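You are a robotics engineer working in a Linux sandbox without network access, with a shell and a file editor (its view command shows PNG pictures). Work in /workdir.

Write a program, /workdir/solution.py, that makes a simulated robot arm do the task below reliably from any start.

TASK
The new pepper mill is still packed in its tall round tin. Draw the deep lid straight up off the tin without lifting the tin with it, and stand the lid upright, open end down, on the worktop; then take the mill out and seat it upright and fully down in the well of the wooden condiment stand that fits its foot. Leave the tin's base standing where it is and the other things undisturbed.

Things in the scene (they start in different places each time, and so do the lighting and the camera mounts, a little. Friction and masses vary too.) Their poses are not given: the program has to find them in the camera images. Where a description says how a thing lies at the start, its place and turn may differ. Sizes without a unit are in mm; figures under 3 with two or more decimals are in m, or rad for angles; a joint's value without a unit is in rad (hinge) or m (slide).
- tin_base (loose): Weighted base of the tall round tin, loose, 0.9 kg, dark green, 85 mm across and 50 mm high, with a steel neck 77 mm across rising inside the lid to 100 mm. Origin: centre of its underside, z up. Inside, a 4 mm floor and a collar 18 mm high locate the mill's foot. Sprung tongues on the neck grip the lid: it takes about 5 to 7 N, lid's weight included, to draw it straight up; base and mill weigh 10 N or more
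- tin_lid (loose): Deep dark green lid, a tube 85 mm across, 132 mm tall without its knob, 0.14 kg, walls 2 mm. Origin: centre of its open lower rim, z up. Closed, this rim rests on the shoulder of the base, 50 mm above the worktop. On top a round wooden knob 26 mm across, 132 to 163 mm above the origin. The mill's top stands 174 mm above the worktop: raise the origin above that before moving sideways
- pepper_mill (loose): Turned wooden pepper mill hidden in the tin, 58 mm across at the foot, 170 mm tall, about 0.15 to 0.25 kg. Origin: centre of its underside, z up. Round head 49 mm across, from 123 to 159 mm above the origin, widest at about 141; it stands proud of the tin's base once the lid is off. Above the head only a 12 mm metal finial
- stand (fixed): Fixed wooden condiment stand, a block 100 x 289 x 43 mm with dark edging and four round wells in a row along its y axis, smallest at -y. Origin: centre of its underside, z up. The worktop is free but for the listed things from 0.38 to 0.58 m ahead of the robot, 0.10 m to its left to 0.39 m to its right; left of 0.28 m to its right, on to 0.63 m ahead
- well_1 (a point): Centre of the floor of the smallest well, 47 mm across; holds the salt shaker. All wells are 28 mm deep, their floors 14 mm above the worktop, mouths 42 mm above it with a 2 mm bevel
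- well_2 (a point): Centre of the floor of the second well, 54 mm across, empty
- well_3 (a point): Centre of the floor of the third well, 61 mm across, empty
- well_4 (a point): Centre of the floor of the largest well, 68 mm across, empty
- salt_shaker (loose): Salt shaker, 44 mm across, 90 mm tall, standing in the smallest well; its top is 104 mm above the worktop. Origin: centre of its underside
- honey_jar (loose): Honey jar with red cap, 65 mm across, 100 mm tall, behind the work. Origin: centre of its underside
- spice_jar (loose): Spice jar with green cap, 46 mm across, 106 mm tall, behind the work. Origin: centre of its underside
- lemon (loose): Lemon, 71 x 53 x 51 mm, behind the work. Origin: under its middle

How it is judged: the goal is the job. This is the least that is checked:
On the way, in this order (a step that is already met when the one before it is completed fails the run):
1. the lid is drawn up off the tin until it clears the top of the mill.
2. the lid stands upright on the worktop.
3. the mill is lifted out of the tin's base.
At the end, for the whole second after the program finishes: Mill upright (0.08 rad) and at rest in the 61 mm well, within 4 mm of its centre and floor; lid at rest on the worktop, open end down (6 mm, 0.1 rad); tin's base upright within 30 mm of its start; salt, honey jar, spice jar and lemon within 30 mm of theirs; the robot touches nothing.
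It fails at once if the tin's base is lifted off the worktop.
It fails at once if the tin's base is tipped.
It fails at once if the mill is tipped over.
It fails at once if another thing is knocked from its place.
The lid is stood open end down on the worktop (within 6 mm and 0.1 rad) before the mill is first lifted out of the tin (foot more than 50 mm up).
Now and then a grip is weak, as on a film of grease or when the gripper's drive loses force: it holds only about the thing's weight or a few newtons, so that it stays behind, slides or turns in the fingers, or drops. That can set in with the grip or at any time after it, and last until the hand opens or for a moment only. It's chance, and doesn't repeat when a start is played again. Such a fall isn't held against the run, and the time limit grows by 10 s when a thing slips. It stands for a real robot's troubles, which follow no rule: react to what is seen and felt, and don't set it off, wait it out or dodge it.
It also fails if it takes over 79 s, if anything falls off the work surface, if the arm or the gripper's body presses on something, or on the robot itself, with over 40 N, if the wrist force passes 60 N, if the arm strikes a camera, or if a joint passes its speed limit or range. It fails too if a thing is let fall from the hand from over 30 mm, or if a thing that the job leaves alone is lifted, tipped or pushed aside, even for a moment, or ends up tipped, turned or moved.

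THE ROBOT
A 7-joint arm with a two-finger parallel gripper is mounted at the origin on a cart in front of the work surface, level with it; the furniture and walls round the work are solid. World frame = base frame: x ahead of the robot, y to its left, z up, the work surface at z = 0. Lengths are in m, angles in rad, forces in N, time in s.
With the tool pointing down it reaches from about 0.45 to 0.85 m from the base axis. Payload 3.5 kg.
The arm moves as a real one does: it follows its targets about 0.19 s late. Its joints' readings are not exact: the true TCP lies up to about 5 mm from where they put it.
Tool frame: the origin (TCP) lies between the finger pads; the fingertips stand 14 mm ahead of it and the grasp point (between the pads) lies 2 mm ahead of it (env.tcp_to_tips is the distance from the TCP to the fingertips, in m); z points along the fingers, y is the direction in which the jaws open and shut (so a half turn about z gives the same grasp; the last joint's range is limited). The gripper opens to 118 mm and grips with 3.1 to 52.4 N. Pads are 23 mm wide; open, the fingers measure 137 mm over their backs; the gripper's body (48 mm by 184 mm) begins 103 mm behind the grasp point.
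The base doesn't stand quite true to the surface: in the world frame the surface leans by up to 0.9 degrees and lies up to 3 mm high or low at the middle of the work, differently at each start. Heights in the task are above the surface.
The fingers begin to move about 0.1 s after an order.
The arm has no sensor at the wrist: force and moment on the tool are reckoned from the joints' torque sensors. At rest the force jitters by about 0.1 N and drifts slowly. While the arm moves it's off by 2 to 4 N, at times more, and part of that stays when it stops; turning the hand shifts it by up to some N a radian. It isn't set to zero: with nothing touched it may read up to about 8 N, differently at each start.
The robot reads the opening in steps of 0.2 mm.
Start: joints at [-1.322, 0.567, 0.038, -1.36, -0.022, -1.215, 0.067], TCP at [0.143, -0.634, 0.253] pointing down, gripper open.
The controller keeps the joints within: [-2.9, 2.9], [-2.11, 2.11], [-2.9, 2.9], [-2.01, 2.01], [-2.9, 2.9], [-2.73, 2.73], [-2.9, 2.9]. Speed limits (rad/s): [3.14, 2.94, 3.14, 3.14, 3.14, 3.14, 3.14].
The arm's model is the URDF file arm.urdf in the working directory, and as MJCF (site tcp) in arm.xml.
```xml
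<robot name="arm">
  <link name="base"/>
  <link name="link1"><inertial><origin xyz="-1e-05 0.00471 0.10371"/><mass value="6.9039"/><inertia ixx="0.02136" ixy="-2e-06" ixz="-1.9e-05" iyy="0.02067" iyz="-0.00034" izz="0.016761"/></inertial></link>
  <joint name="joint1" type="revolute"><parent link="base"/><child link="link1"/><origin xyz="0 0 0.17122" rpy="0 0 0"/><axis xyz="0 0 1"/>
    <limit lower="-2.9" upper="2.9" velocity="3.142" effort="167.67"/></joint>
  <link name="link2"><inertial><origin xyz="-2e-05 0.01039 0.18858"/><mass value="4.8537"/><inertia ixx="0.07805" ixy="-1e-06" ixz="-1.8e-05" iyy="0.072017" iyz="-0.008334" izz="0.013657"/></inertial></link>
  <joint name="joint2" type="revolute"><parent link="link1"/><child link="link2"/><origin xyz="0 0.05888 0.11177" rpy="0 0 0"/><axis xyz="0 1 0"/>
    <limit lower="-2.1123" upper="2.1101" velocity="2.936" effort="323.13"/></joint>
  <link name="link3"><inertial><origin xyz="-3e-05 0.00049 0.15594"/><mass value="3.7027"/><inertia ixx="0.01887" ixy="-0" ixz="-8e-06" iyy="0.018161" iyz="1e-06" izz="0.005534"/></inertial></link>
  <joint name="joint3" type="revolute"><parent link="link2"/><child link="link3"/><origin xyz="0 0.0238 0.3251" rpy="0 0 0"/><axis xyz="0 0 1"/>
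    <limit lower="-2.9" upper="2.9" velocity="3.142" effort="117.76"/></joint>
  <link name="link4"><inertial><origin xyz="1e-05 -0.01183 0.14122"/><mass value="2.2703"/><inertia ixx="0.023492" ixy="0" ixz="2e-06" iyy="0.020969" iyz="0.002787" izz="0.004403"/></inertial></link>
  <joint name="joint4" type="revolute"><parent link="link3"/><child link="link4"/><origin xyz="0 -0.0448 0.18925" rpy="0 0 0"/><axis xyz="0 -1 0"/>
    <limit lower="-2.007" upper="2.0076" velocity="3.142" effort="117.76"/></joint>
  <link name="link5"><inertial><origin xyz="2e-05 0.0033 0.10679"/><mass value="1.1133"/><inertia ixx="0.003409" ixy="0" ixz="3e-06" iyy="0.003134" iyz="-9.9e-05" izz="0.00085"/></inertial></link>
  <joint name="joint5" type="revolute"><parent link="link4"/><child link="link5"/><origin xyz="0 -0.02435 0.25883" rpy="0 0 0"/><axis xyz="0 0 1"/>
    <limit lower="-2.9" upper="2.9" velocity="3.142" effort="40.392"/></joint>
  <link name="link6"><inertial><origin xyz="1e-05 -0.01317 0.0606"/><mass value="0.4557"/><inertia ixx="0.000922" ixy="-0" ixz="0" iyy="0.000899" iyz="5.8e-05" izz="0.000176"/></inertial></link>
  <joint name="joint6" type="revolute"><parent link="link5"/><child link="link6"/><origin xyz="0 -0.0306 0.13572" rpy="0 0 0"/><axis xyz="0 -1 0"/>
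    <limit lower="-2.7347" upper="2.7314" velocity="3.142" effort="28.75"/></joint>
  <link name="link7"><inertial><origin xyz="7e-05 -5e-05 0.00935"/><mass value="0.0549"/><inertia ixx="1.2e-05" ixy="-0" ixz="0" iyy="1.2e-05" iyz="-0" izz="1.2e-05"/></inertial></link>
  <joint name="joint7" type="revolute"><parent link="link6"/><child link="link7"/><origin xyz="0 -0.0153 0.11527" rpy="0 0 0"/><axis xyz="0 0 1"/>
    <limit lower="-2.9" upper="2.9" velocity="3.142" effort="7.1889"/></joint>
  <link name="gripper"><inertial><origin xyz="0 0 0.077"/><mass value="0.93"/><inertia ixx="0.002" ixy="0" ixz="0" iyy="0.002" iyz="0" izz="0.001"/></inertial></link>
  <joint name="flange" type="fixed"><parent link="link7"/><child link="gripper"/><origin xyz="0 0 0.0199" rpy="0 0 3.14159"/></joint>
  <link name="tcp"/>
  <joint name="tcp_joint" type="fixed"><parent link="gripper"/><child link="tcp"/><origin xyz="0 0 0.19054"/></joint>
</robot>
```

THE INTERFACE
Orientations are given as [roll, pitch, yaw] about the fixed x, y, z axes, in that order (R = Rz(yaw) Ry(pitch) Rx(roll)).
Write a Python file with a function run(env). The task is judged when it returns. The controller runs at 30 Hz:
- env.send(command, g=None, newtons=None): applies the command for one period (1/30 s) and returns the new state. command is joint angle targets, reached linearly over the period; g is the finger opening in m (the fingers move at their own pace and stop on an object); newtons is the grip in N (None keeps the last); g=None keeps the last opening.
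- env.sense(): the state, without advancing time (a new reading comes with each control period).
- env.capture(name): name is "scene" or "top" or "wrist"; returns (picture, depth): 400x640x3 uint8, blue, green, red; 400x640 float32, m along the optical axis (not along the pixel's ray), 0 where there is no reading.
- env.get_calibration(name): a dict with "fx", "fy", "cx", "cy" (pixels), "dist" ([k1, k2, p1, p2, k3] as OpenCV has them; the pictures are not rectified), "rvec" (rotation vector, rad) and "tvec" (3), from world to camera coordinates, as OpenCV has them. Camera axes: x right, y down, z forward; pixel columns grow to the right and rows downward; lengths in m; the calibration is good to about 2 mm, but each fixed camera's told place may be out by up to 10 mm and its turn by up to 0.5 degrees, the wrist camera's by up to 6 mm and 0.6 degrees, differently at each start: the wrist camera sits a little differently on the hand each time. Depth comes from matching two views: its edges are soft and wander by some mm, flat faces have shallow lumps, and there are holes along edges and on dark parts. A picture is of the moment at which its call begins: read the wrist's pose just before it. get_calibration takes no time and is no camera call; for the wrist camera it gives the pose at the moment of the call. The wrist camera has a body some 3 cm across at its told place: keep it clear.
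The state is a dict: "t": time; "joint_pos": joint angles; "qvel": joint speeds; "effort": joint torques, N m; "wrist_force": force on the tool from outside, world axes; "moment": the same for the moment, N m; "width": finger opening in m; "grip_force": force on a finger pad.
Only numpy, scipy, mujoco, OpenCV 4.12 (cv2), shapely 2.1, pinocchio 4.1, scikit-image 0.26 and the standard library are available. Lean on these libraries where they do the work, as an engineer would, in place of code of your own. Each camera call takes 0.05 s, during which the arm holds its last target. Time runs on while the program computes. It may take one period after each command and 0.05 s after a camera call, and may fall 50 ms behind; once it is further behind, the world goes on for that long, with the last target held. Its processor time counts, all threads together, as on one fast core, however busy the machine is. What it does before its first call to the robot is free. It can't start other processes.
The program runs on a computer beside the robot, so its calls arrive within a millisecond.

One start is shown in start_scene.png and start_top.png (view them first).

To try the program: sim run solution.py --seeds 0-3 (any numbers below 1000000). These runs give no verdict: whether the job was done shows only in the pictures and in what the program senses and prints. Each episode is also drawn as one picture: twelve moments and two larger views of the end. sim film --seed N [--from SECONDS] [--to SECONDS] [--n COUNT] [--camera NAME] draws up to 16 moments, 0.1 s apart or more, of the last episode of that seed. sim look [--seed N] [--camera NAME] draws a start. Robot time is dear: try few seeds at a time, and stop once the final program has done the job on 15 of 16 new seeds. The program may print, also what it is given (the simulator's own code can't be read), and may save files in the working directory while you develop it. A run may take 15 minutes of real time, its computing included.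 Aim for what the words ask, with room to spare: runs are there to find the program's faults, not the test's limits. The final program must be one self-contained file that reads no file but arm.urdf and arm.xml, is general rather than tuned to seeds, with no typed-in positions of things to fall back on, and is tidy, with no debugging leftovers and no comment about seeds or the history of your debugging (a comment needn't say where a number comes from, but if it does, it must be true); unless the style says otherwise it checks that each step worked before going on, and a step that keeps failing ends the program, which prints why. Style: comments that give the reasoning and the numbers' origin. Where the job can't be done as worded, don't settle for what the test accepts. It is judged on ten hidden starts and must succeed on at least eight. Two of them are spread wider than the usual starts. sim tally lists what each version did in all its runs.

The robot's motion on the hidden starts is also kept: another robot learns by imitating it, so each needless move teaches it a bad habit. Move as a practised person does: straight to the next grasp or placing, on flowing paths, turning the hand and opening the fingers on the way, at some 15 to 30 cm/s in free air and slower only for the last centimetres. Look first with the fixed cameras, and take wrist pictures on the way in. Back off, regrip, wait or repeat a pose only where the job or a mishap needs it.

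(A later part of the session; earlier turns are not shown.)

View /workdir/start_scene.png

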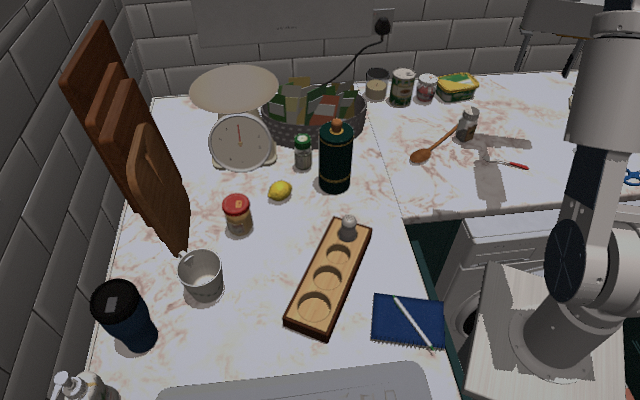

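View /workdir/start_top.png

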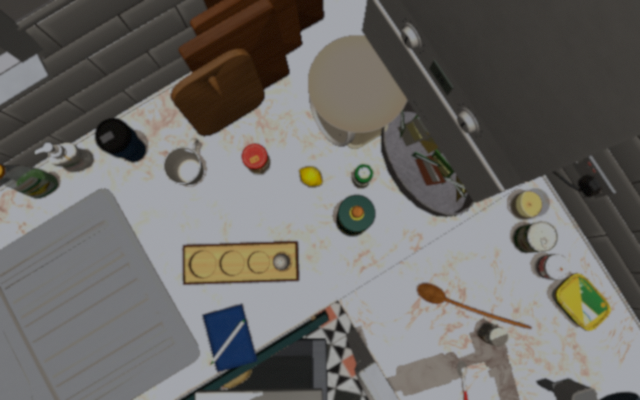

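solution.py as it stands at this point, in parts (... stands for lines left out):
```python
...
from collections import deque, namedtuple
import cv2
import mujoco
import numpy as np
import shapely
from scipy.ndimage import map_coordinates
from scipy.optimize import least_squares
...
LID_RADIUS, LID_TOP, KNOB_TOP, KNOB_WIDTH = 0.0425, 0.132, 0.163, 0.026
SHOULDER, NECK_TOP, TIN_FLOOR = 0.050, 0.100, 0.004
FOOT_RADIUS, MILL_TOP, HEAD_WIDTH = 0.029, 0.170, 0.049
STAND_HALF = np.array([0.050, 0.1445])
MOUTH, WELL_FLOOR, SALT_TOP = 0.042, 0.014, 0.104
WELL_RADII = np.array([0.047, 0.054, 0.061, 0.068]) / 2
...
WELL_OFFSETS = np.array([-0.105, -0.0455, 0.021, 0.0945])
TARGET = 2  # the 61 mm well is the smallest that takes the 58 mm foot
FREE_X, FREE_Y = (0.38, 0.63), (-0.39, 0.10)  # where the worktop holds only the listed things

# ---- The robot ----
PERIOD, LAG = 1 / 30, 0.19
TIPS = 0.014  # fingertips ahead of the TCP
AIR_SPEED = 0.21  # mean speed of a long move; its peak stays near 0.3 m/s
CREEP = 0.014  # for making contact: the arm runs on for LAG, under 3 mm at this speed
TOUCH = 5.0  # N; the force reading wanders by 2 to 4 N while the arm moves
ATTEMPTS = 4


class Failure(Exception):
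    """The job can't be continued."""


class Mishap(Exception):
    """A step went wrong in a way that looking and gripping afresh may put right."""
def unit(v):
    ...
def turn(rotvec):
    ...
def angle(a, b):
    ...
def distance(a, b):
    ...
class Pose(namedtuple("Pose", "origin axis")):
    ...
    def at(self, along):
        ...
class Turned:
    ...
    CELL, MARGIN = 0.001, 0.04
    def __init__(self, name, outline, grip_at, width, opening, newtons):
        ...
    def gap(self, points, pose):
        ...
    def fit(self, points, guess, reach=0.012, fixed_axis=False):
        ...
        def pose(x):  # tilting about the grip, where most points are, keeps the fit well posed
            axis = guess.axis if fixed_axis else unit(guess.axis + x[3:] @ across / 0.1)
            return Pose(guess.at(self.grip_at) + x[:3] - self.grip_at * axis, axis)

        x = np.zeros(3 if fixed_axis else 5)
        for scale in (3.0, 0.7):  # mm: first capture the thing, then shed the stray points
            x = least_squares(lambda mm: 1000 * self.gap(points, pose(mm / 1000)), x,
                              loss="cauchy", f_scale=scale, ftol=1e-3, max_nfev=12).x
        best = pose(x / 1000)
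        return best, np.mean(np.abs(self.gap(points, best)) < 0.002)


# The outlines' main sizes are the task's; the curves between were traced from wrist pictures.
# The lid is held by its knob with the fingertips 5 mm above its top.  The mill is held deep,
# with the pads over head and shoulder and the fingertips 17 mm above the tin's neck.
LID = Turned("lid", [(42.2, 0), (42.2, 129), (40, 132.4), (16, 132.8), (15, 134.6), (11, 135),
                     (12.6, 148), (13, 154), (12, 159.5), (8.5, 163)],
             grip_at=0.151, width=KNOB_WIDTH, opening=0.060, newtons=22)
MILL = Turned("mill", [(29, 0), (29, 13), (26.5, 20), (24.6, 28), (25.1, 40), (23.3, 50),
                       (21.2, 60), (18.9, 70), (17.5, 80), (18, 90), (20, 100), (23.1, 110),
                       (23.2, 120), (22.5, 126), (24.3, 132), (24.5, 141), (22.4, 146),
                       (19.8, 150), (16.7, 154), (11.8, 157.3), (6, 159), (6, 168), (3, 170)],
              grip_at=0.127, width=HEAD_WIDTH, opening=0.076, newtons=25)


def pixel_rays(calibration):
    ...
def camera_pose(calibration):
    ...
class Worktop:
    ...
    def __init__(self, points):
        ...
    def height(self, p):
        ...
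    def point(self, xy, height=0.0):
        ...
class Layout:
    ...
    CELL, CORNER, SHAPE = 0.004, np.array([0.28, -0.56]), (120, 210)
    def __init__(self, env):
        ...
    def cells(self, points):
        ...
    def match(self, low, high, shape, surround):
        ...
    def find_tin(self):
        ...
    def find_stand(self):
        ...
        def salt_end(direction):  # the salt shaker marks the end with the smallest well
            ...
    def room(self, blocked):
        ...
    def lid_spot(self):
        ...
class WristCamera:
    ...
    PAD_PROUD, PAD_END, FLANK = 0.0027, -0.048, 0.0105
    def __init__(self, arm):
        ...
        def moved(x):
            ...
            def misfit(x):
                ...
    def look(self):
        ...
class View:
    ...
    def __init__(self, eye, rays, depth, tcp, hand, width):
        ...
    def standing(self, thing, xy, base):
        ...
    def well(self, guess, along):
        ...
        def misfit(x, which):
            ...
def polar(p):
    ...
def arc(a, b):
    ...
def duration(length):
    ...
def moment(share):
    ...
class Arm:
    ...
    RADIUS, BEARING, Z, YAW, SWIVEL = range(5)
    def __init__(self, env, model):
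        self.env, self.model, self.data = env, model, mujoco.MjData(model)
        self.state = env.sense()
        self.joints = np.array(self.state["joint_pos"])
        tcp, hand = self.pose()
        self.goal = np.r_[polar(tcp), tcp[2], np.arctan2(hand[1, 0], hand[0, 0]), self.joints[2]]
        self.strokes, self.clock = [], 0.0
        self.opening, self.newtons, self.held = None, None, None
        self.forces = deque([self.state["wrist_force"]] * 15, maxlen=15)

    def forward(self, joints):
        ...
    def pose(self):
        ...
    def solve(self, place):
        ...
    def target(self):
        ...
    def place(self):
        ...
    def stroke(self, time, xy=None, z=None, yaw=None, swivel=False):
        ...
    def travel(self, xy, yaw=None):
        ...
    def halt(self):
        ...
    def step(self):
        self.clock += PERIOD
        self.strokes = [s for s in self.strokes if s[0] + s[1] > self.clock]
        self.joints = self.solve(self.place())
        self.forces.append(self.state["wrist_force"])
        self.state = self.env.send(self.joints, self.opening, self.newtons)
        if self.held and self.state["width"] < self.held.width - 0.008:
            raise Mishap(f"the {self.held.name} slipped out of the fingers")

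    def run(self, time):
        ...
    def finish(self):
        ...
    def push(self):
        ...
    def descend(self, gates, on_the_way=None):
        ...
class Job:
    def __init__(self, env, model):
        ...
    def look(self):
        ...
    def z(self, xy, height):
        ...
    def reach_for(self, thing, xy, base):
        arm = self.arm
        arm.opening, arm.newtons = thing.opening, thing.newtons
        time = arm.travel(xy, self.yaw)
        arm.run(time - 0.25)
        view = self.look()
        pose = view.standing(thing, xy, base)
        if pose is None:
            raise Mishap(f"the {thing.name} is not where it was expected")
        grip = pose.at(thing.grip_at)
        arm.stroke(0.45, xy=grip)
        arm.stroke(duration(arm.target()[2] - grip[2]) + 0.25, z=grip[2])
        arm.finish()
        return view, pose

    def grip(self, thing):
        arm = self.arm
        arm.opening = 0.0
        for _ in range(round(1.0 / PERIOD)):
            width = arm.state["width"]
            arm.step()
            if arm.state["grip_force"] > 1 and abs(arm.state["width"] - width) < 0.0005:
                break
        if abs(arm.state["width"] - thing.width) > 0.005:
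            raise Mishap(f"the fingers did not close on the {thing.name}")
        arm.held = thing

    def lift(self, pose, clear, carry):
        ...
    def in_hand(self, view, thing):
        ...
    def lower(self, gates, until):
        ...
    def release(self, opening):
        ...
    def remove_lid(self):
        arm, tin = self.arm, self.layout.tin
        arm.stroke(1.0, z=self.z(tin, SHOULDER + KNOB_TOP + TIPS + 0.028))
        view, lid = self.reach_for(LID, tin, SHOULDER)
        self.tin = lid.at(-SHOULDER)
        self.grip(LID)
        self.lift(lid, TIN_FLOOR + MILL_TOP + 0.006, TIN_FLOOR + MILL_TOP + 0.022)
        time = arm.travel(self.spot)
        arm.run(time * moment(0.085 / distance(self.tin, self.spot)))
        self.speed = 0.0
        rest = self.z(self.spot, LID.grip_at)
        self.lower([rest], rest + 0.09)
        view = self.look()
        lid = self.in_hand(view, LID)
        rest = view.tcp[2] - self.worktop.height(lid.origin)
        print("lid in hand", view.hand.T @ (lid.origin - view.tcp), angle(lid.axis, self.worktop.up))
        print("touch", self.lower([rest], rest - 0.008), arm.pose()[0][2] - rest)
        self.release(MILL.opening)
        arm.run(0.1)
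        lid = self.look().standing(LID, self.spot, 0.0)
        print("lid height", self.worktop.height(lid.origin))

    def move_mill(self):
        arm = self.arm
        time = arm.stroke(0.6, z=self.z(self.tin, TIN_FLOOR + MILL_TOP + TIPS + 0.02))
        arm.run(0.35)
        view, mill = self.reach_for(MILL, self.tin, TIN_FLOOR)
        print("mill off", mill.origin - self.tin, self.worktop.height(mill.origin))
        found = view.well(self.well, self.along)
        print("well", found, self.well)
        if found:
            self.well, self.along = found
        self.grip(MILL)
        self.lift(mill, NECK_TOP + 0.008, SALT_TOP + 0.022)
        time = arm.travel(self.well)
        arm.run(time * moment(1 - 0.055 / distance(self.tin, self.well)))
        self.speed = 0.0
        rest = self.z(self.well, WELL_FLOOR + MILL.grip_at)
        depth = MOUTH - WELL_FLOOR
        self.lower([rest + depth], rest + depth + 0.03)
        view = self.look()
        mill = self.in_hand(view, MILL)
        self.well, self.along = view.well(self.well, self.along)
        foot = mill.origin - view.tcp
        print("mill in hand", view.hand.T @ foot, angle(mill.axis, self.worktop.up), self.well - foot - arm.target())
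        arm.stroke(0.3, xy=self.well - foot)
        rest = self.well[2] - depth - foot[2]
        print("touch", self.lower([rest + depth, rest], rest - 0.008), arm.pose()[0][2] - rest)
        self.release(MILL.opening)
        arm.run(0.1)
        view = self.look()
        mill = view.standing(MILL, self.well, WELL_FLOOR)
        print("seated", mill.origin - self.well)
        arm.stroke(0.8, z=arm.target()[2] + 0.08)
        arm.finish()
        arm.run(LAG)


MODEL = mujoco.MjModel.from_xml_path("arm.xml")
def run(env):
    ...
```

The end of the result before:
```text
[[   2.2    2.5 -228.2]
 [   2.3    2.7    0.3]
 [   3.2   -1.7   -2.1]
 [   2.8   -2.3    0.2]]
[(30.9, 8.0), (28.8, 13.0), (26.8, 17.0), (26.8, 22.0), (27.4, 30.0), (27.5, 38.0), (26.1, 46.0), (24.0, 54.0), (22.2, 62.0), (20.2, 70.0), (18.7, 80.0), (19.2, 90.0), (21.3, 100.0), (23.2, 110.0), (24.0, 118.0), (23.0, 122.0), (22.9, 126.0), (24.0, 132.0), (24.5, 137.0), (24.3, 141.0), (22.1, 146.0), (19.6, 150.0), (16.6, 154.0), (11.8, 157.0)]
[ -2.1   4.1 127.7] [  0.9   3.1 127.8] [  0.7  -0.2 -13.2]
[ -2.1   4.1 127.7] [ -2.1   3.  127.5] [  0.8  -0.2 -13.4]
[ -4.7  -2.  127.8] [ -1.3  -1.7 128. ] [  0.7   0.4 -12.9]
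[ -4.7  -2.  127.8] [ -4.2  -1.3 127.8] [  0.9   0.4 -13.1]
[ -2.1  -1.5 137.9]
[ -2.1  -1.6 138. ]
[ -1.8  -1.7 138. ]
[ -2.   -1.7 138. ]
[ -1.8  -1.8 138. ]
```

```bash
cd /workdir; python - <<'E'
s=open('solution.py').read()
a=s.index('MILL = Turned');b=s.index('              grip_at=0.127')
s=s[:a]+'''MILL = Turned("mill", [(29, 0), (29, 13), (26.8, 17), (26.8, 22), (27.5, 38), (26.1, 46),
                       (24, 54), (22.2, 62), (20.2, 70), (18.7, 80), (19.2, 90), (23.2, 110),
                       (24, 118), (22.9, 124), (24, 132), (24.5, 137), (24.3, 141), (22.1, 146),
                       (19.6, 150), (16.6, 154), (11.8, 157.2), (6, 159), (6, 168), (3, 170)],
'''+s[b:]
s=s.replace('''        arm.opening = 0.0
''','''        arm.opening = 0.0
        arm.run(0.1)
        arm.stroke(0.4, z=arm.target()[2] + 0.003)
''')
s=s.replace('''        time = arm.travel(self.well)
''','''        time = arm.travel(self.well - foot)
''').replace('''        self.lift(mill, NECK''','''        foot = self.tin - arm.pose()[0]
        self.lift(mill, NECK''')
a=s.index('        view = self.look()\n        mill = self.in_hand');b=s.index('        self.release(MILL.opening)\n        arm.run(0.1)\n        view')
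s=s[:a]+'''        for _ in range(ATTEMPTS):
            view = self.look()
            mill = self.in_hand(view, MILL)
            self.well, self.along = view.well(self.well, self.along)
            foot = mill.origin - view.tcp
            print("mill in hand", view.hand.T @ foot, angle(mill.axis, self.worktop.up), self.well - foot - arm.target())
            arm.stroke(0.3, xy=self.well - foot)
            rest = self.well[2] - depth - foot[2]
            print("touch", self.lower([rest + depth, rest], rest - 0.008), arm.pose()[0][2] - rest)
            if arm.pose()[0][2] - rest < 0.003:
                break
            arm.stroke(0.4, z=rest + depth + 0.008)
            arm.finish()
            arm.run(LAG)
        else:
            raise Failure("no fit")
'''+s[b:]
open('solution.py','w').write(s)
E
cat solution.py wrap.txt > dev.py; sim run dev.py --seeds 1-8
```

```text
seed 1: ran (18.31 s, 0.14 s of it while the program computed)
  peaks (forces smoothed over 0.04 s; joint_speed as a share of its limit): {'wrist_N': 23.2, 'joint_speed': 0.2}
  printed:
    lid in hand [-0.0034  0.0008  0.1516] 0.01758734167107109
    touch True 0.00010383384626660996
    lid height -8.391505652888265e-05
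    mill off [-0.0005  0.0027  0.0041] 0.0041636461282482
    well (array([ 0.4693, -0.2992,  0.0426]), array([-0.2237,  0.9747])) [ 0.4656 -0.2895]
    mill in hand [-0.0022  0.0031  0.1278] 0.018187355080354347 [-0.0002  0.001  -0.0273]
    touch True 0.00012964663117084885
    seated [ 0.0002  0.0025 -0.0279]
    log d/r214336222.pkl t=17.0
seed 2: ran (17.47 s, 0.1 s of it while the program computed)
  peaks (forces smoothed over 0.04 s; joint_speed as a share of its limit): {'wrist_N': 17.29, 'joint_speed': 0.17}
  printed:
    lid in hand [-0.0013 -0.0008  0.1518] 0.0037670008807917095
    touch True -0.00038366036690165584
    lid height -0.00023309757618628795
    mill off [ 0.0028 -0.0012  0.0042] 0.004132422762000576
    well (array([0.477 , 0.071 , 0.0409]), array([0.1999, 0.9798])) [0.4864 0.0705]
    mill in hand [-0.0041 -0.0011  0.1281] 0.01962935841678287 [-0.0027 -0.0009 -0.0248]
    touch True -0.00028746860536815744
    seated [ 0.0026 -0.0007 -0.0283]
    log d/r214336348.pkl t=16.2
seed 3: ran (18.32 s, 0.05 s of it while the program computed)
  peaks (forces smoothed over 0.04 s; joint_speed as a share of its limit): {'wrist_N': 27.98, 'joint_speed': 0.26}
  printed:
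    lid in hand [ 0.0008 -0.0004  0.1517] 0.012127676611415885
    touch True -0.00031466104317079413
    lid height -0.0001126137040688719
    mill off [0.0013 0.0024 0.0044] 0.004329337277940482
    well (array([ 0.5212, -0.2108,  0.0366]), array([-0.0419,  0.9991])) [ 0.5249 -0.221 ]
    mill in hand [-0.0007  0.0024  0.1283] 0.02405858494485704 [-0.0004  0.0017 -0.0283]
    touch True -0.00010432292344936256
    seated [ 0.0011  0.0025 -0.0279]
    log d/r214334666.pkl t=17.0
seed 4: ran (18.41 s, 0.11 s of it while the program computed)
  peaks (forces smoothed over 0.04 s; joint_speed as a share of its limit): {'wrist_N': 18.35, 'joint_speed': 0.16}
  printed:
    lid in hand [-0.0029  0.0008  0.1515] 0.007217766310714623
    touch True -9.493733390741887e-05
    lid height 0.00019597840200960906
    mill off [-0.0018 -0.0018  0.0044] 0.004399035830822752
    well (array([0.4873, 0.0403, 0.0433]), array([0.2053, 0.9787])) [0.4824 0.0425]
    mill in hand [-0.0019 -0.0019  0.1278] 0.031125454159357427 [-0.0015 -0.0029 -0.0282]
    touch True 0.0005953075001823571
    seated [-0.0013 -0.0025 -0.0274]
    log d/r214337056.pkl t=17.1
seed 5: ran (19.34 s, 0.11 s of it while the program computed)
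  peaks (forces smoothed over 0.04 s; joint_speed as a share of its limit): {'wrist_N': 15.88, 'joint_speed': 0.17}
  printed:
    lid in hand [-0.0019 -0.001   0.1518] 0.007841342516675315
    touch True -0.00040333020795180197
    lid height -0.00014380875537369896
    mill off [ 0.0008 -0.0027  0.0044] 0.0038945879384910875
    well (array([ 0.4601, -0.3029,  0.0389]), array([0.1079, 0.9942])) [ 0.4642 -0.3051]
    mill in hand [-0.004  -0.0014  0.1284] 0.01602167141346019 [ 0.001   0.0033 -0.0267]
    touch True -0.0003328158030239947
    seated [ 0.0019 -0.0013 -0.0284]
    log d/r214368629.pkl t=18.0
seed 6: ran (17.38 s, 0.12 s of it while the program computed)
  peaks (forces smoothed over 0.04 s; joint_speed as a share of its limit): {'wrist_N': 23.59, 'joint_speed': 0.24}
  printed:
    lid in hand [-0.003  -0.0003  0.1515] 0.006495044631594213
    touch True 0.00027546119341556596
    lid height 0.00011153457972893493
    mill off [ 0.0009 -0.0023  0.0046] 0.004382599815272318
    well (array([0.4519, 0.0625, 0.0446]), array([0.0601, 0.9982])) [0.4511 0.055 ]
    mill in hand [-0.0041 -0.0018  0.1282] 0.028959121815207038 [-0.0024 -0.0023 -0.0267]
    touch True 0.00010081390601970885
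    seated [ 0.0006 -0.0033 -0.0278]
    log d/r214369611.pkl t=16.1
seed 7: ran (18.23 s, 0.1 s of it while the program computed)
  peaks (forces smoothed over 0.04 s; joint_speed as a share of its limit): {'wrist_N': 18.25, 'joint_speed': 0.26}
  printed:
    lid in hand [-0.0012 -0.0005  0.1517] 0.003140377512608323
    touch True -0.0005037474662797914
    lid height -0.00022342690020549965
    mill off [ 0.0029 -0.0005  0.0044] 0.003896332774201773
    well (array([ 0.4738, -0.2836,  0.0401]), array([0.1349, 0.9909])) [ 0.4813 -0.2853]
    mill in hand [-0.0039  0.0002  0.1283] 0.02361931260004263 [-0.0008  0.0018 -0.0257]
    touch True -0.00039262699408140755
    seated [ 0.0031  0.0006 -0.0283]
    log d/r214369435.pkl t=16.9
seed 8: ran (17.17 s, 0.14 s of it while the program computed)
  peaks (forces smoothed over 0.04 s; joint_speed as a share of its limit): {'wrist_N': 24.74, 'joint_speed': 0.2}
  printed:
    lid in hand [-0.002   0.0005  0.1515] 0.014177101665187366
    touch True 0.0008446761361760868
    lid height 0.00036950331731114717
    mill off [-0.0006  0.0033  0.0044] 0.00476570774581519
    well (array([ 0.604 , -0.0592,  0.0372]), array([-0.144 ,  0.9896])) [ 0.6067 -0.0653]
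    mill in hand [-0.0012  0.0022  0.1279] 0.008171657280961569 [-0.0024 -0.0026 -0.0282]
    touch True 0.0007915749824939089
    seated [-0.001   0.003  -0.0272]
    log d/r214376387.pkl t=15.9
seed 1 drawn, picture: /workdir/pics/film_21_1.png
seed 2 drawn, picture: /workdir/pics/film_21_2.png
seed 3 drawn, picture: /workdir/pics/film_21_3.png
seed 4 drawn, picture: /workdir/pics/film_21_4.png
seed 5 drawn, picture: /workdir/pics/film_21_5.png
seed 6 drawn, picture: /workdir/pics/film_21_6.png
seed 7 drawn, picture: /workdir/pics/film_21_7.png
seed 8 drawn, picture: /workdir/pics/film_21_8.png
8 run
```

```bash
cd /workdir; cat > st.py <<'E'
import pickle,sys,numpy as np,mujoco
np.set_printoptions(precision=1,suppress=True,linewidth=200,floatmode='fixed')
m=mujoco.MjModel.from_xml_path('arm.xml');d=mujoco.MjData(m)
def fk(q):d.qpos[:]=q;mujoco.mj_kinematics(m,d);return d.site_xpos[0]*1e3
for f in sys.argv[1:]:
    S,C=pickle.load(open(f,'rb'));P=np.array([fk(s['joint_pos']) for s,*_ in S]);Q=np.array([fk(q) for s,q,*_ in S]);F=np.array([s['wrist_force'] for s,*_ in S]);G=np.array([s['grip_force'] for s,*_ in S]);W=np.array([s['width'] for s,*_ in S])*1e3
    h=np.array([g==0 for _,_,g,_ in S])&(G>1);e=np.flatnonzero(np.diff(h.astype(int))).reshape(-1,2);o=f
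    for a,b in e:
        o+=' | G %.0f-%.0f W %.1f-%.1f'%(G[a+3:b].min(),G[a+3:b].max(),W[a+3:b].min(),W[a+3:b].max())
        i=[i for i in range(a,b) if P[i,2]-P[a,2]<45 and i<a+35];o+=' dev %.1f Fxy %.1f Fz %.1f'%(np.linalg.norm((P-Q)[i,:2],axis=1).max(),np.linalg.norm(F[i,:2]-F[a-3,:2],axis=1).max(),(F[a-3,2]-F[i,2]).max())
    i=b-np.argmax(P[b::-1,2]>P[b,2]+27);print(o,'mouth',(Q-P)[i,:2],'Fin',np.ptp(F[i-8:b-5],axis=0),'vmax %.0f'%(np.linalg.norm(np.diff(Q,axis=0),axis=1).max()*30))
E
python st.py d/r2143*.pkl
```

View /workdir/pics/film_21_8.png

```text
d/r214334666.pkl | G 22-22 W 25.4-25.4 dev 2.4 Fxy 2.7 Fz 4.6 | G 25-25 W 47.3-47.3 dev 3.1 Fxy 3.7 Fz 4.9 mouth [0.1 0.7] Fin [2.8 3.0 3.4] vmax 305
d/r214336222.pkl | G 22-22 W 25.4-25.4 dev 2.9 Fxy 2.5 Fz 5.2 | G 25-25 W 47.3-47.3 dev 3.5 Fxy 3.7 Fz 6.2 mouth [-0.0  0.3] Fin [2.5 2.7 3.5] vmax 302
d/r214336348.pkl | G 22-22 W 25.4-25.4 dev 2.8 Fxy 2.4 Fz 6.4 | G 25-25 W 47.1-47.1 dev 4.2 Fxy 1.9 Fz 5.1 mouth [-0.2 -0.1] Fin [2.5 2.8 2.2] vmax 293
d/r214337056.pkl | G 22-22 W 25.4-25.4 dev 2.7 Fxy 4.2 Fz 5.9 | G 25-25 W 46.6-46.6 dev 3.3 Fxy 3.6 Fz 6.7 mouth [-0.1 -1.3] Fin [2.3 3.2 2.2] vmax 347
d/r214368629.pkl | G 22-22 W 25.4-25.4 dev 2.6 Fxy 4.2 Fz 5.1 | G 24-25 W 47.3-47.5 dev 3.6 Fxy 4.6 Fz 5.1 mouth [0.3 0.7] Fin [2.3 2.7 2.3] vmax 307
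d/r214369435.pkl | G 22-22 W 25.4-25.4 dev 2.7 Fxy 2.9 Fz 5.9 | G 25-25 W 47.1-47.1 dev 3.5 Fxy 2.5 Fz 5.3 mouth [-0.1  0.1] Fin [2.3 2.3 2.8] vmax 304
d/r214369611.pkl | G 22-22 W 25.4-25.4 dev 2.9 Fxy 3.8 Fz 4.5 | G 25-25 W 47.3-47.3 dev 3.7 Fxy 2.8 Fz 4.6 mouth [-0.0 -1.4] Fin [2.3 2.3 2.8] vmax 292
d/r214376387.pkl | G 22-22 W 25.4-25.4 dev 2.8 Fxy 3.0 Fz 5.3 | G 25-25 W 47.1-47.1 dev 3.2 Fxy 3.2 Fz 5.4 mouth [-0.4 -1.6] Fin [1.9 3.0 3.2] vmax 289
```

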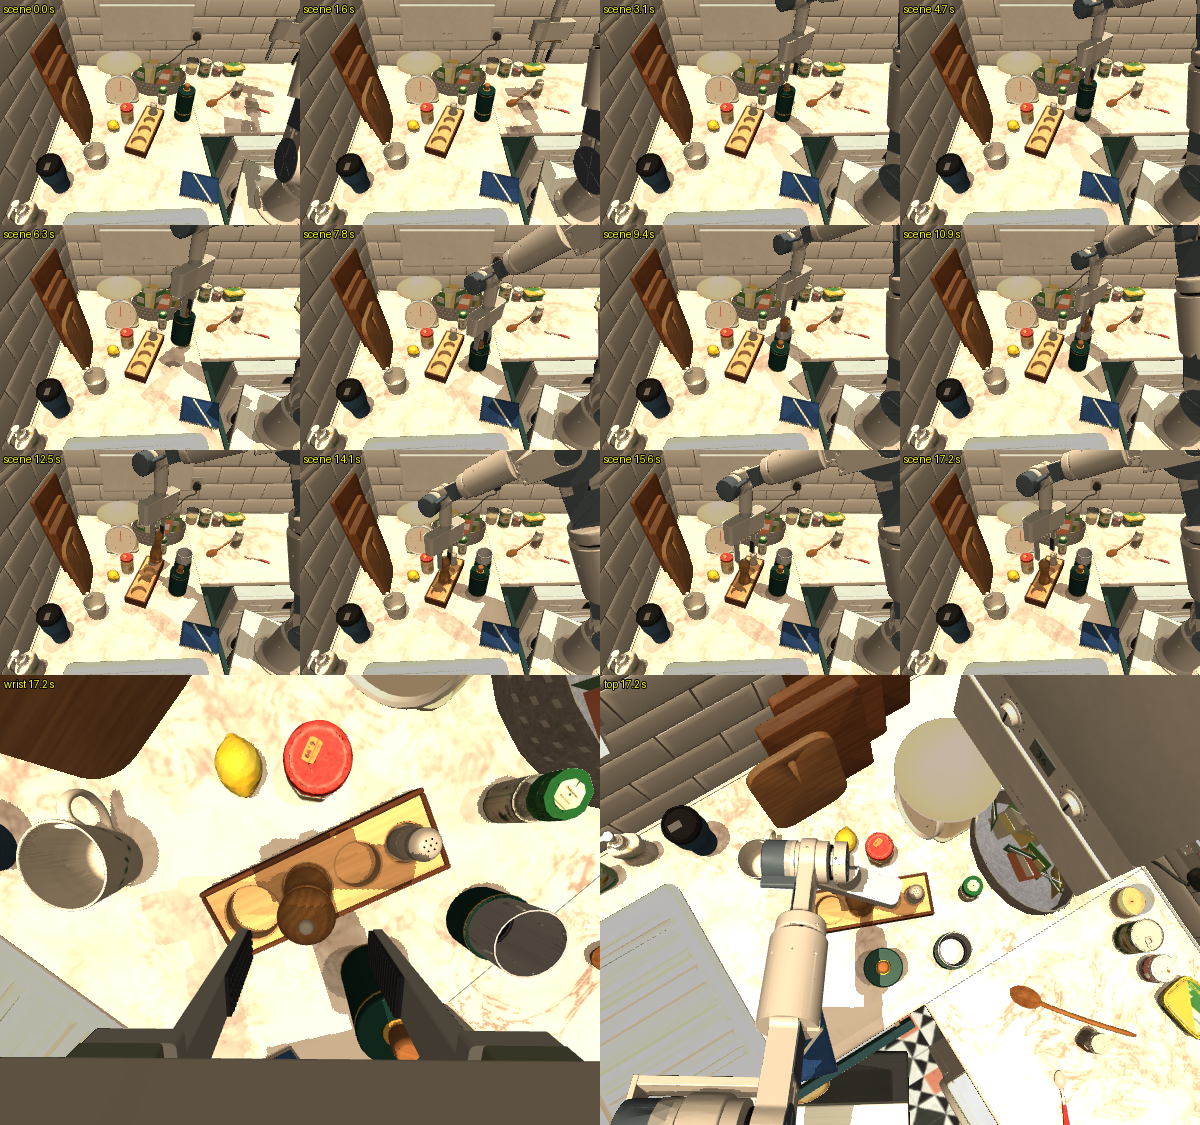

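```bash
cd /workdir; cat > id.py <<'E'
import pickle,glob,numpy as np
from scipy.optimize import least_squares
from scipy.signal import lfilter
import cv2
np.set_printoptions(precision=1,suppress=True,linewidth=200,floatmode='fixed')
ims=[]
for f in('d/r214376387.pkl','d/r214369611.pkl'):
    S,C=pickle.load(open(f,'rb'));T=np.array([s['t'] for s,*_ in S]);A=np.array([s['joint_pos'] for s,*_ in S]);Q=np.array([q for s,q,*_ in S])
    TT=np.c_[T-1/30+1e-6,T].ravel();QQ=np.stack([np.vstack([Q[:1],Q[:-1]]),Q],1).reshape(-1,7)
    t=np.arange(0,T[-1],.005);U=np.array([np.interp(t,TT,QQ[:,j]) for j in range(7)])
    def mod(x,j):
        u=np.interp(t-x[0],t,U[j]);a=np.exp(-.005/x[1]);u0=u[0];u=u-u0
        for _ in range(2):u=lfilter([1-a],[1,-a],u)
        return np.interp(T,t,u+u0)
    I=np.full((7*160,1000,3),255,np.uint8)
    for j in range(7):
        r=least_squares(lambda x:mod(x,j)-A[:,j],[.1,.04],bounds=([0,.001],[.3,.3]));print(j,r.x*1e3,r.fun.std()*1e3)
        I[j*160+80]=200
        cv2.polylines(I,[np.int32(np.c_[T*60,j*160+80-r.fun*1e4])],0,(0,0,255));cv2.polylines(I,[np.int32(np.c_[T*60,j*160+80-np.gradient(mod(r.x,j),T)*150])],0,(255,0,0))
    I[:,::60]=220;ims.append(I)
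cv2.imwrite('a.png',np.hstack(ims))
E
python id.py
```

View /workdir/a.png

```text
0 [48.1 68.6] 1.4937879715212359
1 [110.0  46.8] 2.022901575222037
2 [39.8 77.1] 0.9227632179137512
3 [66.5 68.4] 2.2780271701956947
4 [60.3 65.6] 0.6291572519535424
5 [49.1 73.5] 2.335524393840191
6 [23.6 82.2] 0.8419823141092883
0 [51.6 68.0] 1.7779756471115582
1 [98.9 48.5] 1.7746446089871872
2 [22.6 83.1] 0.5219002495628653
3 [50.3 74.0] 3.1178433607887652
4 [68.7 69.3] 0.6656272639777406
5 [49.1 72.9] 2.645790808410816
6 [22.5 82.9] 0.5085514084790743
```

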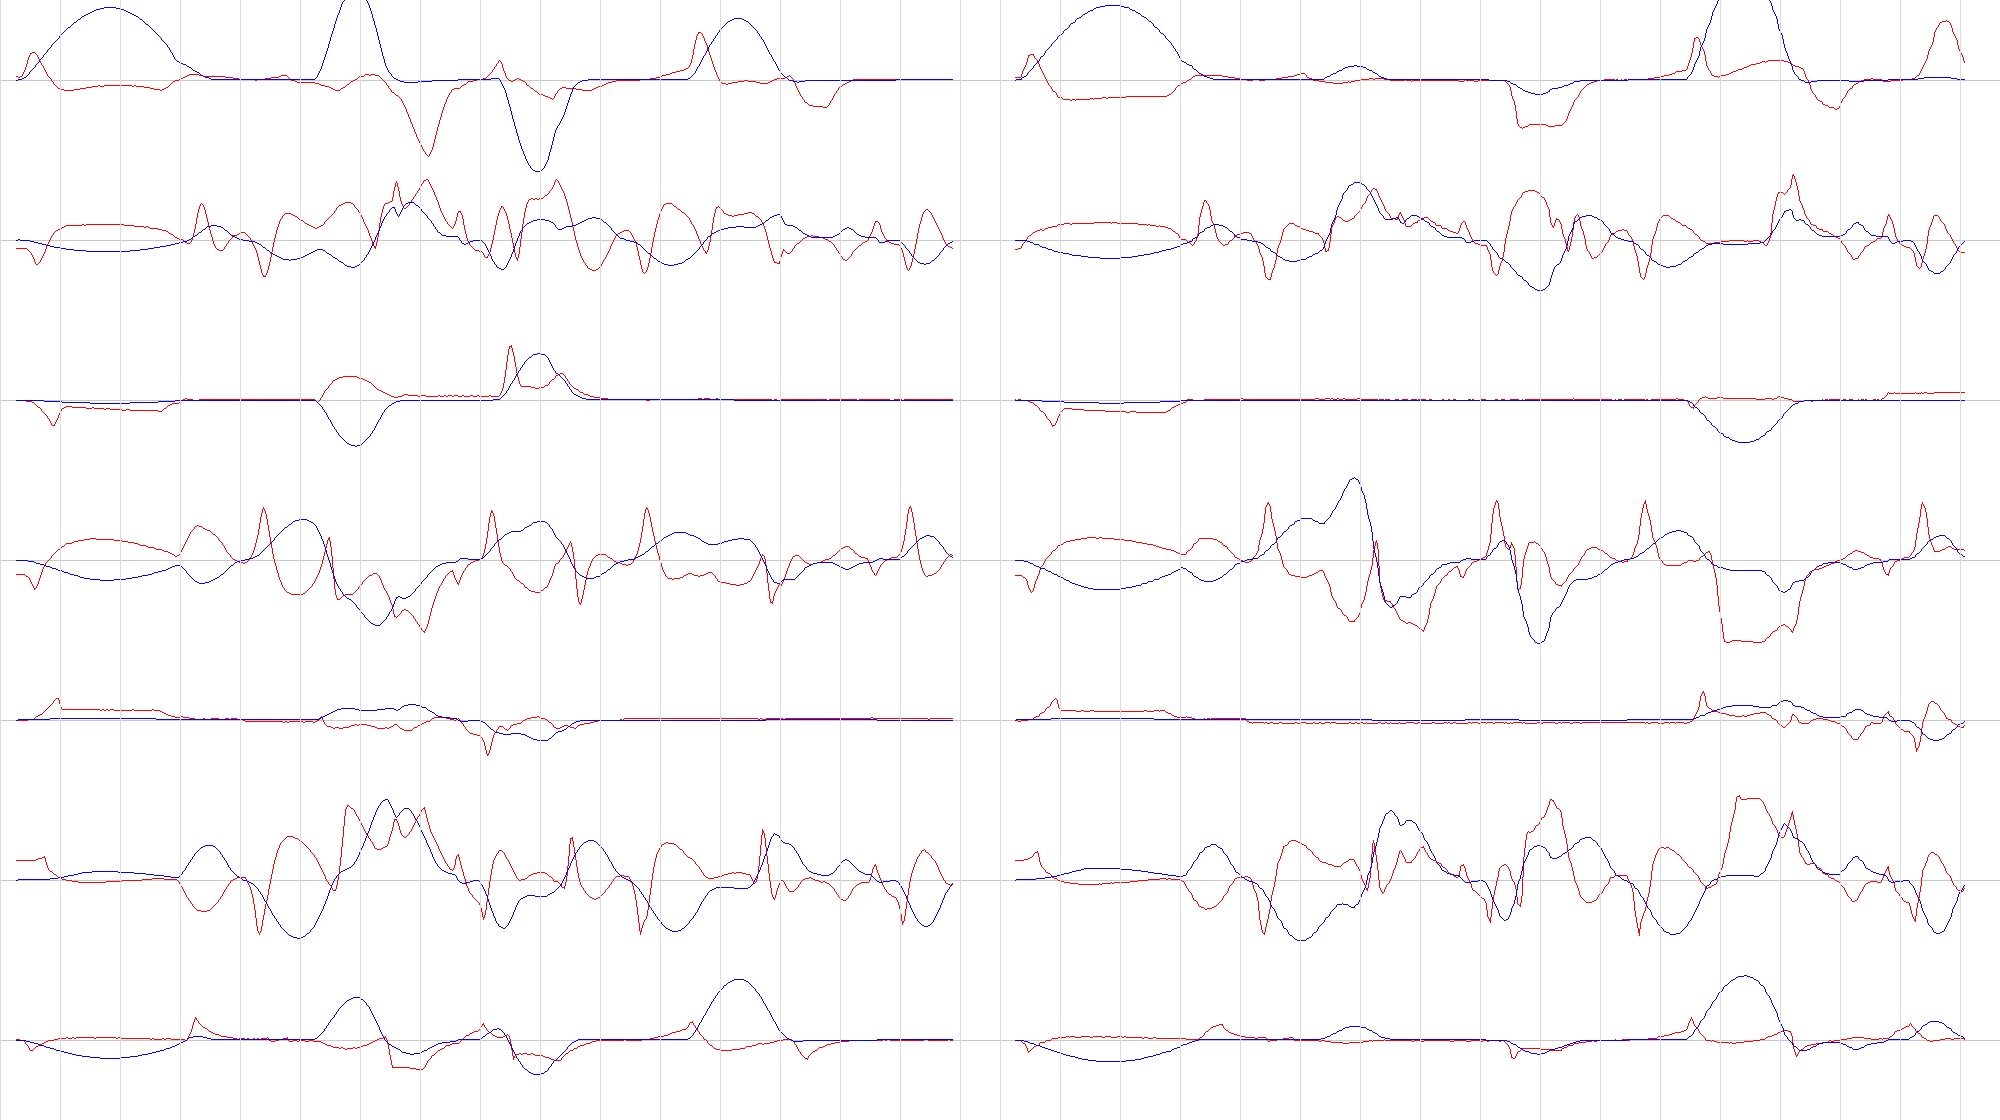

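```bash
cd /workdir; cat > id2.py <<'E'
import pickle,glob,numpy as np
from scipy.optimize import least_squares
from scipy.signal import lfilter
np.set_printoptions(precision=2,suppress=True,linewidth=200,floatmode='fixed')
dt=.01
def prep(f):
    S,C=pickle.load(open(f,'rb'));T=np.array([s['t'] for s,*_ in S]);A=np.array([s['joint_pos'] for s,*_ in S]);Q=np.array([q for s,q,*_ in S])
    TT=np.c_[T-1/30+1e-6,T].ravel();QQ=np.stack([np.vstack([Q[:1],Q[:-1]]),Q],1).reshape(-1,7)
    t=np.arange(0,T[-1],dt);return t,np.array([np.interp(t,TT,QQ[:,j]) for j in range(7)]),T,A
def sim(x,t,u):
    u=np.interp(t-x[0],t,u);a=np.exp(-dt/x[1]);u0=u[0];u=u-u0
    for _ in range(2):u=lfilter([1-a],[1,-a],u)
    u=(u+u0).tolist();q=u[0];I=0;o=[];b=x[2]/1e3;pr=q
    for r in u:
        e=r-q;w=e+I+x[4]*(r-pr)/dt;pr=r
        if abs(w)>b:q+=(w-b*(1 if w>0 else -1))*dt/(x[4]+dt)
        I+=(r-q)*dt/x[3];o.append(q)
    return np.array(o)
if __name__=='__main__':
  for f in sorted(glob.glob('d/r2143*'))[::2]:
    t,U,T,A=prep(f);print(f)
    for j in(0,1,3,5):
        k=T>1.5
        r=least_squares(lambda x:(np.interp(T,t,sim(x,t,U[j]))-A[:,j])[k]*1e3,[.05,.065,3,.3,.05],bounds=([0,.001,0,.03,0],[.3,.3,20,5,1]),x_scale=[.01,.01,1,.1,.02],loss='soft_l1',f_scale=.3,diff_step=1e-3,max_nfev=30);print(j,r.x,r.fun.std().round(2))
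E
python id2.py
```

```text
d/r214334666.pkl
0 [0.04 0.07 8.56 0.29 0.11] 0.7
1 [0.05 0.07 5.11 0.18 0.10] 1.87
3 [0.03 0.08 4.81 0.27 0.02] 2.26
5 [0.02 0.08 5.63 0.19 0.03] 2.2
d/r214336348.pkl
0 [0.05 0.07 2.11 0.34 0.04] 0.5
1 [0.04 0.07 4.74 0.19 0.05] 0.79
3 [0.04 0.08 4.13 0.54 0.00] 2.11
5 [0.02 0.08 4.40 0.33 0.00] 1.68
d/r214368629.pkl
0 [0.05 0.07 3.73 0.80 0.18] 1.05
1 [0.05 0.07 5.02 0.16 0.08] 1.77
3 [0.03 0.08 4.59 0.33 0.02] 1.37
5 [0.02 0.08 4.96 0.24 0.01] 1.4
d/r214369611.pkl
0 [0.03 0.08 3.73 0.50 0.17] 0.89
1 [0.05 0.07 5.01 0.18 0.07] 1.68
3 [0.03 0.08 4.52 0.43 0.02] 2.18
5 [0.02 0.08 4.64 0.30 0.00] 2.13
```

```bash
cd /workdir; cp solution.py v1.py; python - <<'E'
s=open('solution.py').read()
s=s.replace('''        self.joints = self.solve(self.place())
''','''        joints = self.solve(self.place())
        self.heading = np.clip(self.heading + (joints - self.joints) / 0.0004, -1, 1)
        self.taken_up += (self.heading - self.taken_up) * PERIOD / 0.25
        self.joints = joints
''').replace("self.env.send(self.joints,","self.env.send(joints + STICTION * (self.heading - self.taken_up),")
s=s.replace("        self.strokes, self.clock = [], 0.0\n","        self.strokes, self.clock = [], 0.0\n        self.heading, self.taken_up = np.zeros(7), np.zeros(7)\n")
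s=s.replace("ATTEMPTS = 4\n","ATTEMPTS = 4\nSTICTION = np.array([2.5, 3, 2, 4, 2, 4, 1]) / 1000\n")
open('solution.py','w').write(s)
E
cat solution.py wrap.txt > dev.py; sim run dev.py --seeds 6,8 | grep -E "seed . *:|log|touch|peaks"; python st.py $(ls -t d/r*.pkl | head -2); f=$(ls -t d/r*.pkl | head -1); python tr.py $f 3.5 6 2;  python tr.py $f 12.5 15.5 2
```

```text
seed 6: ran (17.39 s, 0.12 s of it while the program computed)
  peaks (forces smoothed over 0.04 s; joint_speed as a share of its limit): {'wrist_N': 23.61, 'joint_speed': 0.24}
    touch True 0.0002242693939123186
    touch True 6.679780015070302e-05
    log d/r214654751.pkl t=16.1
seed 8: ran (17.12 s, 0.12 s of it while the program computed)
  peaks (forces smoothed over 0.04 s; joint_speed as a share of its limit): {'wrist_N': 24.7, 'joint_speed': 0.2}
    touch True 0.0008172298239367548
    touch True 0.0008273362617720881
    log d/r214657866.pkl t=15.8
d/r214657866.pkl | G 22-22 W 25.4-25.4 dev 1.9 Fxy 2.9 Fz 5.2 | G 25-25 W 47.1-47.1 dev 2.5 Fxy 2.1 Fz 4.3 mouth [-0.2 -0.5] Fin [2.8 3.4 2.0] vmax 289
d/r214654751.pkl | G 22-22 W 25.4-25.4 dev 2.1 Fxy 2.5 Fz 5.0 | G 25-25 W 47.1-47.1 dev 3.0 Fxy 2.7 Fz 3.6 mouth [-0.2 -0.2] Fin [2.1 2.5 2.1] vmax 292
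caps [0.0, 0.17, 2.79, 6.44, 7.83, 9.07, 12.86, 14.74]
3.54 [ 492.9 -270.2  220.2] [  0.0   0.5 -15.7] v102 [ 2.5 -0.6  2.3] 60.0 0.0
3.61 [ 492.8 -270.0  214.0] [  0.1   0.3 -12.9] v 91 [2.6 0.2 1.8] 60.0 0.0
3.67 [ 492.8 -269.9  208.6] [ 0.2  0.2 -9.6] v 77 [4.1 0.3 2.2] 60.0 0.0
3.74 [ 492.7 -269.9  204.5] [ 0.2  0.1 -5.9] v 57 [3.7 0.1 2.1] 60.0 0.0
3.81 [ 492.7 -269.8  201.7] [ 0.2  0.1 -3.1] v 37 [2.6 0.1 2.7] 60.0 0.0
3.88 [ 492.8 -269.8  200.3] [ 0.1  0.1 -1.2] v 19 [ 2.6 -0.3  2.6] 57.5 0.0
3.94 [ 492.9 -269.8  199.6] [ 0.5 -0.1  2.5] v  5 [3.0 1.0 2.7] 45.6 0.0
4.01 [ 492.9 -269.8  199.6] [ 1.5 -0.6  4.1] v  1 [3.1 0.4 2.9] 31.2 0.0
4.08 [ 492.9 -269.7  199.6] [ 1.2 -0.5  3.9] v  2 [2.3 0.1 2.8] 25.4 22.0
4.14 [ 492.9 -269.7  199.7] [ 0.9 -0.4  4.7] v  1 [2.4 0.4 2.8] 25.4 22.0
4.21 [ 492.9 -269.8  199.6] [ 0.7 -0.3  7.2] v  1 [2.3 0.4 2.6] 25.4 22.0
4.28 [ 492.3 -269.4  199.9] [ 1.3 -0.6 10.9] v 20 [ 4.5  0.2 -0.3] 25.4 22.0
4.34 [ 491.8 -269.2  202.0] [ 1.7 -0.8 14.4] v 42 [ 4.6 -0.1 -1.6] 25.4 22.0
4.41 [ 492.2 -269.4  206.2] [ 1.4 -0.5 17.3] v 70 [ 4.0  0.3 -1.9] 25.4 22.0
4.47 [ 492.6 -269.5  211.9] [ 1.1 -0.4 19.9] v 90 [ 2.5 -0.9 -2.6] 25.4 22.0
4.54 [ 492.8 -269.7  218.8] [ 0.9 -0.2 22.5] v108 [ 2.5  0.4 -1.1] 25.4 22.0
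4.61 [ 493.1 -269.8  226.8] [ 0.8 -0.1 24.9] v123 [ 2.7 -0.4 -2.1] 25.4 22.0
4.67 [ 493.3 -269.9  235.7] [ 0.7 -0.0 26.9] v136 [ 3.2  0.3 -1.1] 25.4 22.0
4.74 [ 493.7 -270.1  245.5] [ 0.5  0.1 28.4] v150 [ 4.0  0.3 -0.6] 25.4 22.0
4.81 [ 493.9 -270.2  255.8] [ 0.5  0.3 29.3] v157 [ 4.2  0.7 -0.9] 25.4 22.0
4.88 [ 494.1 -270.2  266.5] [ 0.4  0.2 29.6] v162 [ 4.2 -0.6 -0.3] 25.4 22.0
4.94 [ 494.4 -270.0  277.4] [ 0.3  0.0 29.2] v164 [2.3 0.4 0.1] 25.4 22.0
5.01 [ 494.7 -269.9  288.3] [ 0.2 -0.1 28.0] v163 [ 2.5 -0.3  0.0] 25.4 22.0
5.08 [ 494.9 -270.0  298.9] [ 0.1 -0.1 26.2] v157 [ 3.9 -0.4 -0.4] 25.4 22.0
5.14 [ 495.0 -269.9  308.9] [ 0.1 -0.1 23.6] v147 [ 2.9 -0.1  0.1] 25.4 22.0
5.21 [ 495.2 -269.9  318.1] [-0.1  1.4 20.5] v135 [2.6 0.5 0.4] 25.4 22.0
5.28 [ 495.3 -269.6  326.2] [-0.5  5.4 17.0] v117 [ 3.1 -0.9 -0.4] 25.4 22.0
5.34 [ 495.0 -268.4  332.9] [-3.2 12.3 10.9] v 95 [ 2.4 -1.1  0.3] 25.4 22.0
5.41 [ 494.0 -264.8  337.4] [-0.7 17.1  8.1] v 89 [ 3.5 -1.7  1.8] 25.4 22.0
5.47 [ 493.6 -259.5  341.0] [-2.0 23.3  4.9] v103 [ 3.2 -0.8 -0.5] 25.4 22.0
5.54 [ 495.2 -252.7  345.2] [-5.8 29.6  1.0] v129 [ 3.8 -1.0  0.6] 25.4 22.0
5.61 [ 494.8 -242.9  347.7] [-8.2 34.1 -1.2] v161 [ 2.9 -1.7  0.2] 25.4 22.0
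5.67 [ 492.4 -230.9  348.6] [-9.2 36.8 -2.0] v193 [ 2.2 -1.0  0.0] 25.4 22.0
5.74 [ 489.1 -217.4  349.2] [-9.8 38.1 -2.5] v212 [ 2.6 -1.1  0.7] 25.4 22.0
5.81 [ 486.4 -203.5  349.7] [-11.2  38.4  -4.4] v214 [ 3.3 -2.4  1.0] 25.4 22.0
5.88 [ 483.2 -189.2  349.7] [-12.4  37.5  -8.3] v221 [ 2.6 -0.5  0.8] 25.4 22.0
5.94 [ 479.6 -175.1  348.7] [-13.1  35.2 -13.3] v219 [ 4.3 -1.1  2.4] 25.4 22.0
caps [0.0, 0.17, 2.79, 6.44, 7.83, 9.07, 12.86, 14.74]
12.56 [ 589.3 -104.1  253.3] [  8.8  30.9 -13.9] v207 [ 3.1 -0.5  1.6] 47.1 24.7
12.62 [591.8 -91.9 249.9] [  9.1  26.2 -18.3] v190 [2.7 0.3 0.8] 47.1 24.7
12.69 [595.8 -81.5 245.1] [  7.1  21.3 -23.6] v183 [ 2.7 -0.7  1.0] 47.1 24.7
12.76 [601.3 -73.0 239.1] [  2.7  16.1 -29.7] v174 [3.1 0.7 1.3] 47.1 24.7
12.82 [604.4 -66.3 230.0] [  0.2  10.3 -31.5] v180 [3.2 0.2 2.3] 47.1 24.7
12.94 [605.0 -59.4 210.6] [ -0.4   3.0 -21.3] v173 [ 3.9  0.2 -0.1] 47.1 24.7
13.01 [605.1 -57.8 201.9] [ -1.0  -1.0 -20.1] v124 [3.2 0.1 0.9] 47.1 24.7
13.07 [605.1 -57.7 194.5] [ -1.5  -1.2 -18.6] v108 [1.4 0.2 1.5] 47.1 24.7
13.14 [604.9 -57.6 187.6] [ -1.6  -1.4 -16.0] v102 [ 2.9 -0.6  2.0] 47.1 24.7
13.21 [604.3 -57.6 181.4] [ -1.2  -1.3 -12.2] v 90 [ 3.1  0.3 -0.6] 47.1 24.7
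13.28 [603.8 -57.6 176.4] [-0.7 -1.1 -8.1] v 71 [ 3.2 -0.8  0.4] 47.1 24.7
13.34 [603.5 -57.5 172.8] [-0.3 -0.9 -5.5] v 47 [ 3.5 -0.7  1.4] 47.1 24.7
13.41 [603.5 -57.5 170.6] [-0.2 -0.7 -4.1] v 29 [ 2.7 -0.1  0.9] 47.1 24.7
13.47 [603.5 -57.6 169.0] [-0.2 -0.6 -3.5] v 22 [ 3.4 -0.4  1.3] 47.1 24.7
13.54 [603.5 -57.5 167.8] [-0.2 -0.5 -3.2] v 17 [ 2.9 -0.9  1.3] 47.1 24.7
13.61 [603.5 -57.5 166.7] [-0.2 -0.5 -3.0] v 16 [2.9 0.1 2.0] 47.1 24.7
13.68 [603.5 -57.6 165.6] [-0.2 -0.4 -2.9] v 16 [2.9 1.3 1.0] 47.1 24.7
13.74 [603.5 -57.5 164.6] [-0.2 -0.4 -3.8] v 15 [1.3 0.3 1.3] 47.1 24.7
13.81 [603.5 -57.6 163.4] [-0.2 -0.4 -5.9] v 20 [3.1 2.0 0.8] 47.1 24.7
13.88 [603.6 -57.6 161.6] [-0.2 -0.3 -8.8] v 30 [ 3.2 -0.3  0.8] 47.1 24.7
13.94 [603.6 -57.6 158.8] [ -0.3  -0.3 -11.6] v 45 [2.7 1.2 1.5] 47.1 24.7
14.01 [603.6 -57.6 154.9] [ -0.3  -0.3 -11.7] v 62 [4.1 0.5 1.2] 47.1 24.7
14.07 [603.4 -57.5 150.4] [-0.1 -0.3 -9.4] v 67 [1.8 0.0 0.9] 47.1 24.7
14.14 [603.2 -57.5 146.3] [ 0.1 -0.3 -6.2] v 59 [ 3.1 -0.9  0.7] 47.1 24.7
14.21 [603.1 -57.6 143.3] [ 0.3 -0.3 -4.1] v 40 [3.5 0.2 0.3] 47.1 24.7
14.28 [603.2 -57.5 141.5] [ 0.2 -0.3 -3.2] v 25 [ 2.5 -1.1  1.1] 47.1 24.7
14.34 [603.3 -57.6 140.2] [ 0.0 -0.3 -2.9] v 17 [ 3.9 -0.5  1.8] 47.1 24.7
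14.41 [603.4 -57.5 139.2] [-0.1 -0.3 -2.8] v 14 [ 4.2 -0.9  1.7] 47.1 24.7
14.47 [603.9 -57.6 139.1] [ 1.8 -0.3  5.3] v  5 [ 2.6  1.7 16.9] 47.1 24.9
14.54 [603.9 -57.6 139.0] [ 1.3 -0.3  4.1] v  1 [ 2.3  1.6 16.8] 47.1 24.9
14.61 [603.8 -57.6 138.9] [ 0.9 -0.3  3.2] v  5 [4.0 0.8 3.0] 54.9 0.0
14.68 [603.8 -57.6 138.9] [ 0.6 -0.3  2.5] v  1 [3.5 0.1 2.2] 68.3 0.0
14.74 [603.8 -57.5 138.9] [ 0.3 -0.3  1.9] v  2 [ 3.8 -0.7  1.8] 74.0 0.0
14.86 [603.8 -57.6 138.9] [ 0.1 -0.3  2.8] v  1 [ 3.7 -0.4  1.6] 75.9 0.0
14.93 [603.7 -57.6 138.9] [ 0.1 -0.3  6.5] v  4 [ 4.0 -0.6  2.3] 75.9 0.0
14.99 [602.4 -57.6 139.1] [ 1.3 -0.2 12.4] v 24 [2.1 0.3 1.5] 75.9 0.0
15.06 [601.3 -57.9 141.4] [ 2.2  0.0 18.2] v 48 [ 2.7 -0.5  0.5] 75.9 0.0
15.12 [601.7 -58.0 146.8] [ 1.8  0.2 22.4] v 91 [ 1.9 -0.1  2.5] 75.9 0.0
15.19 [602.4 -58.1 154.4] [ 1.0  0.3 25.0] v121 [2.1 0.5 0.3] 75.9 0.0
15.26 [602.9 -58.1 163.4] [ 0.5  0.3 26.2] v140 [3.2 1.5 1.9] 75.9 0.0
15.32 [603.3 -58.1 173.2] [ 0.1  0.3 26.1] v149 [ 2.6 -0.5  0.9] 75.9 0.0
15.39 [603.5 -58.2 183.2] [-0.1  0.3 24.3] v149 [ 2.6 -0.2 -0.3] 75.9 0.0
15.46 [603.7 -58.2 192.6] [-0.3  0.3 21.2] v139 [ 3.3 -0.2  1.1] 75.9 0.0
```

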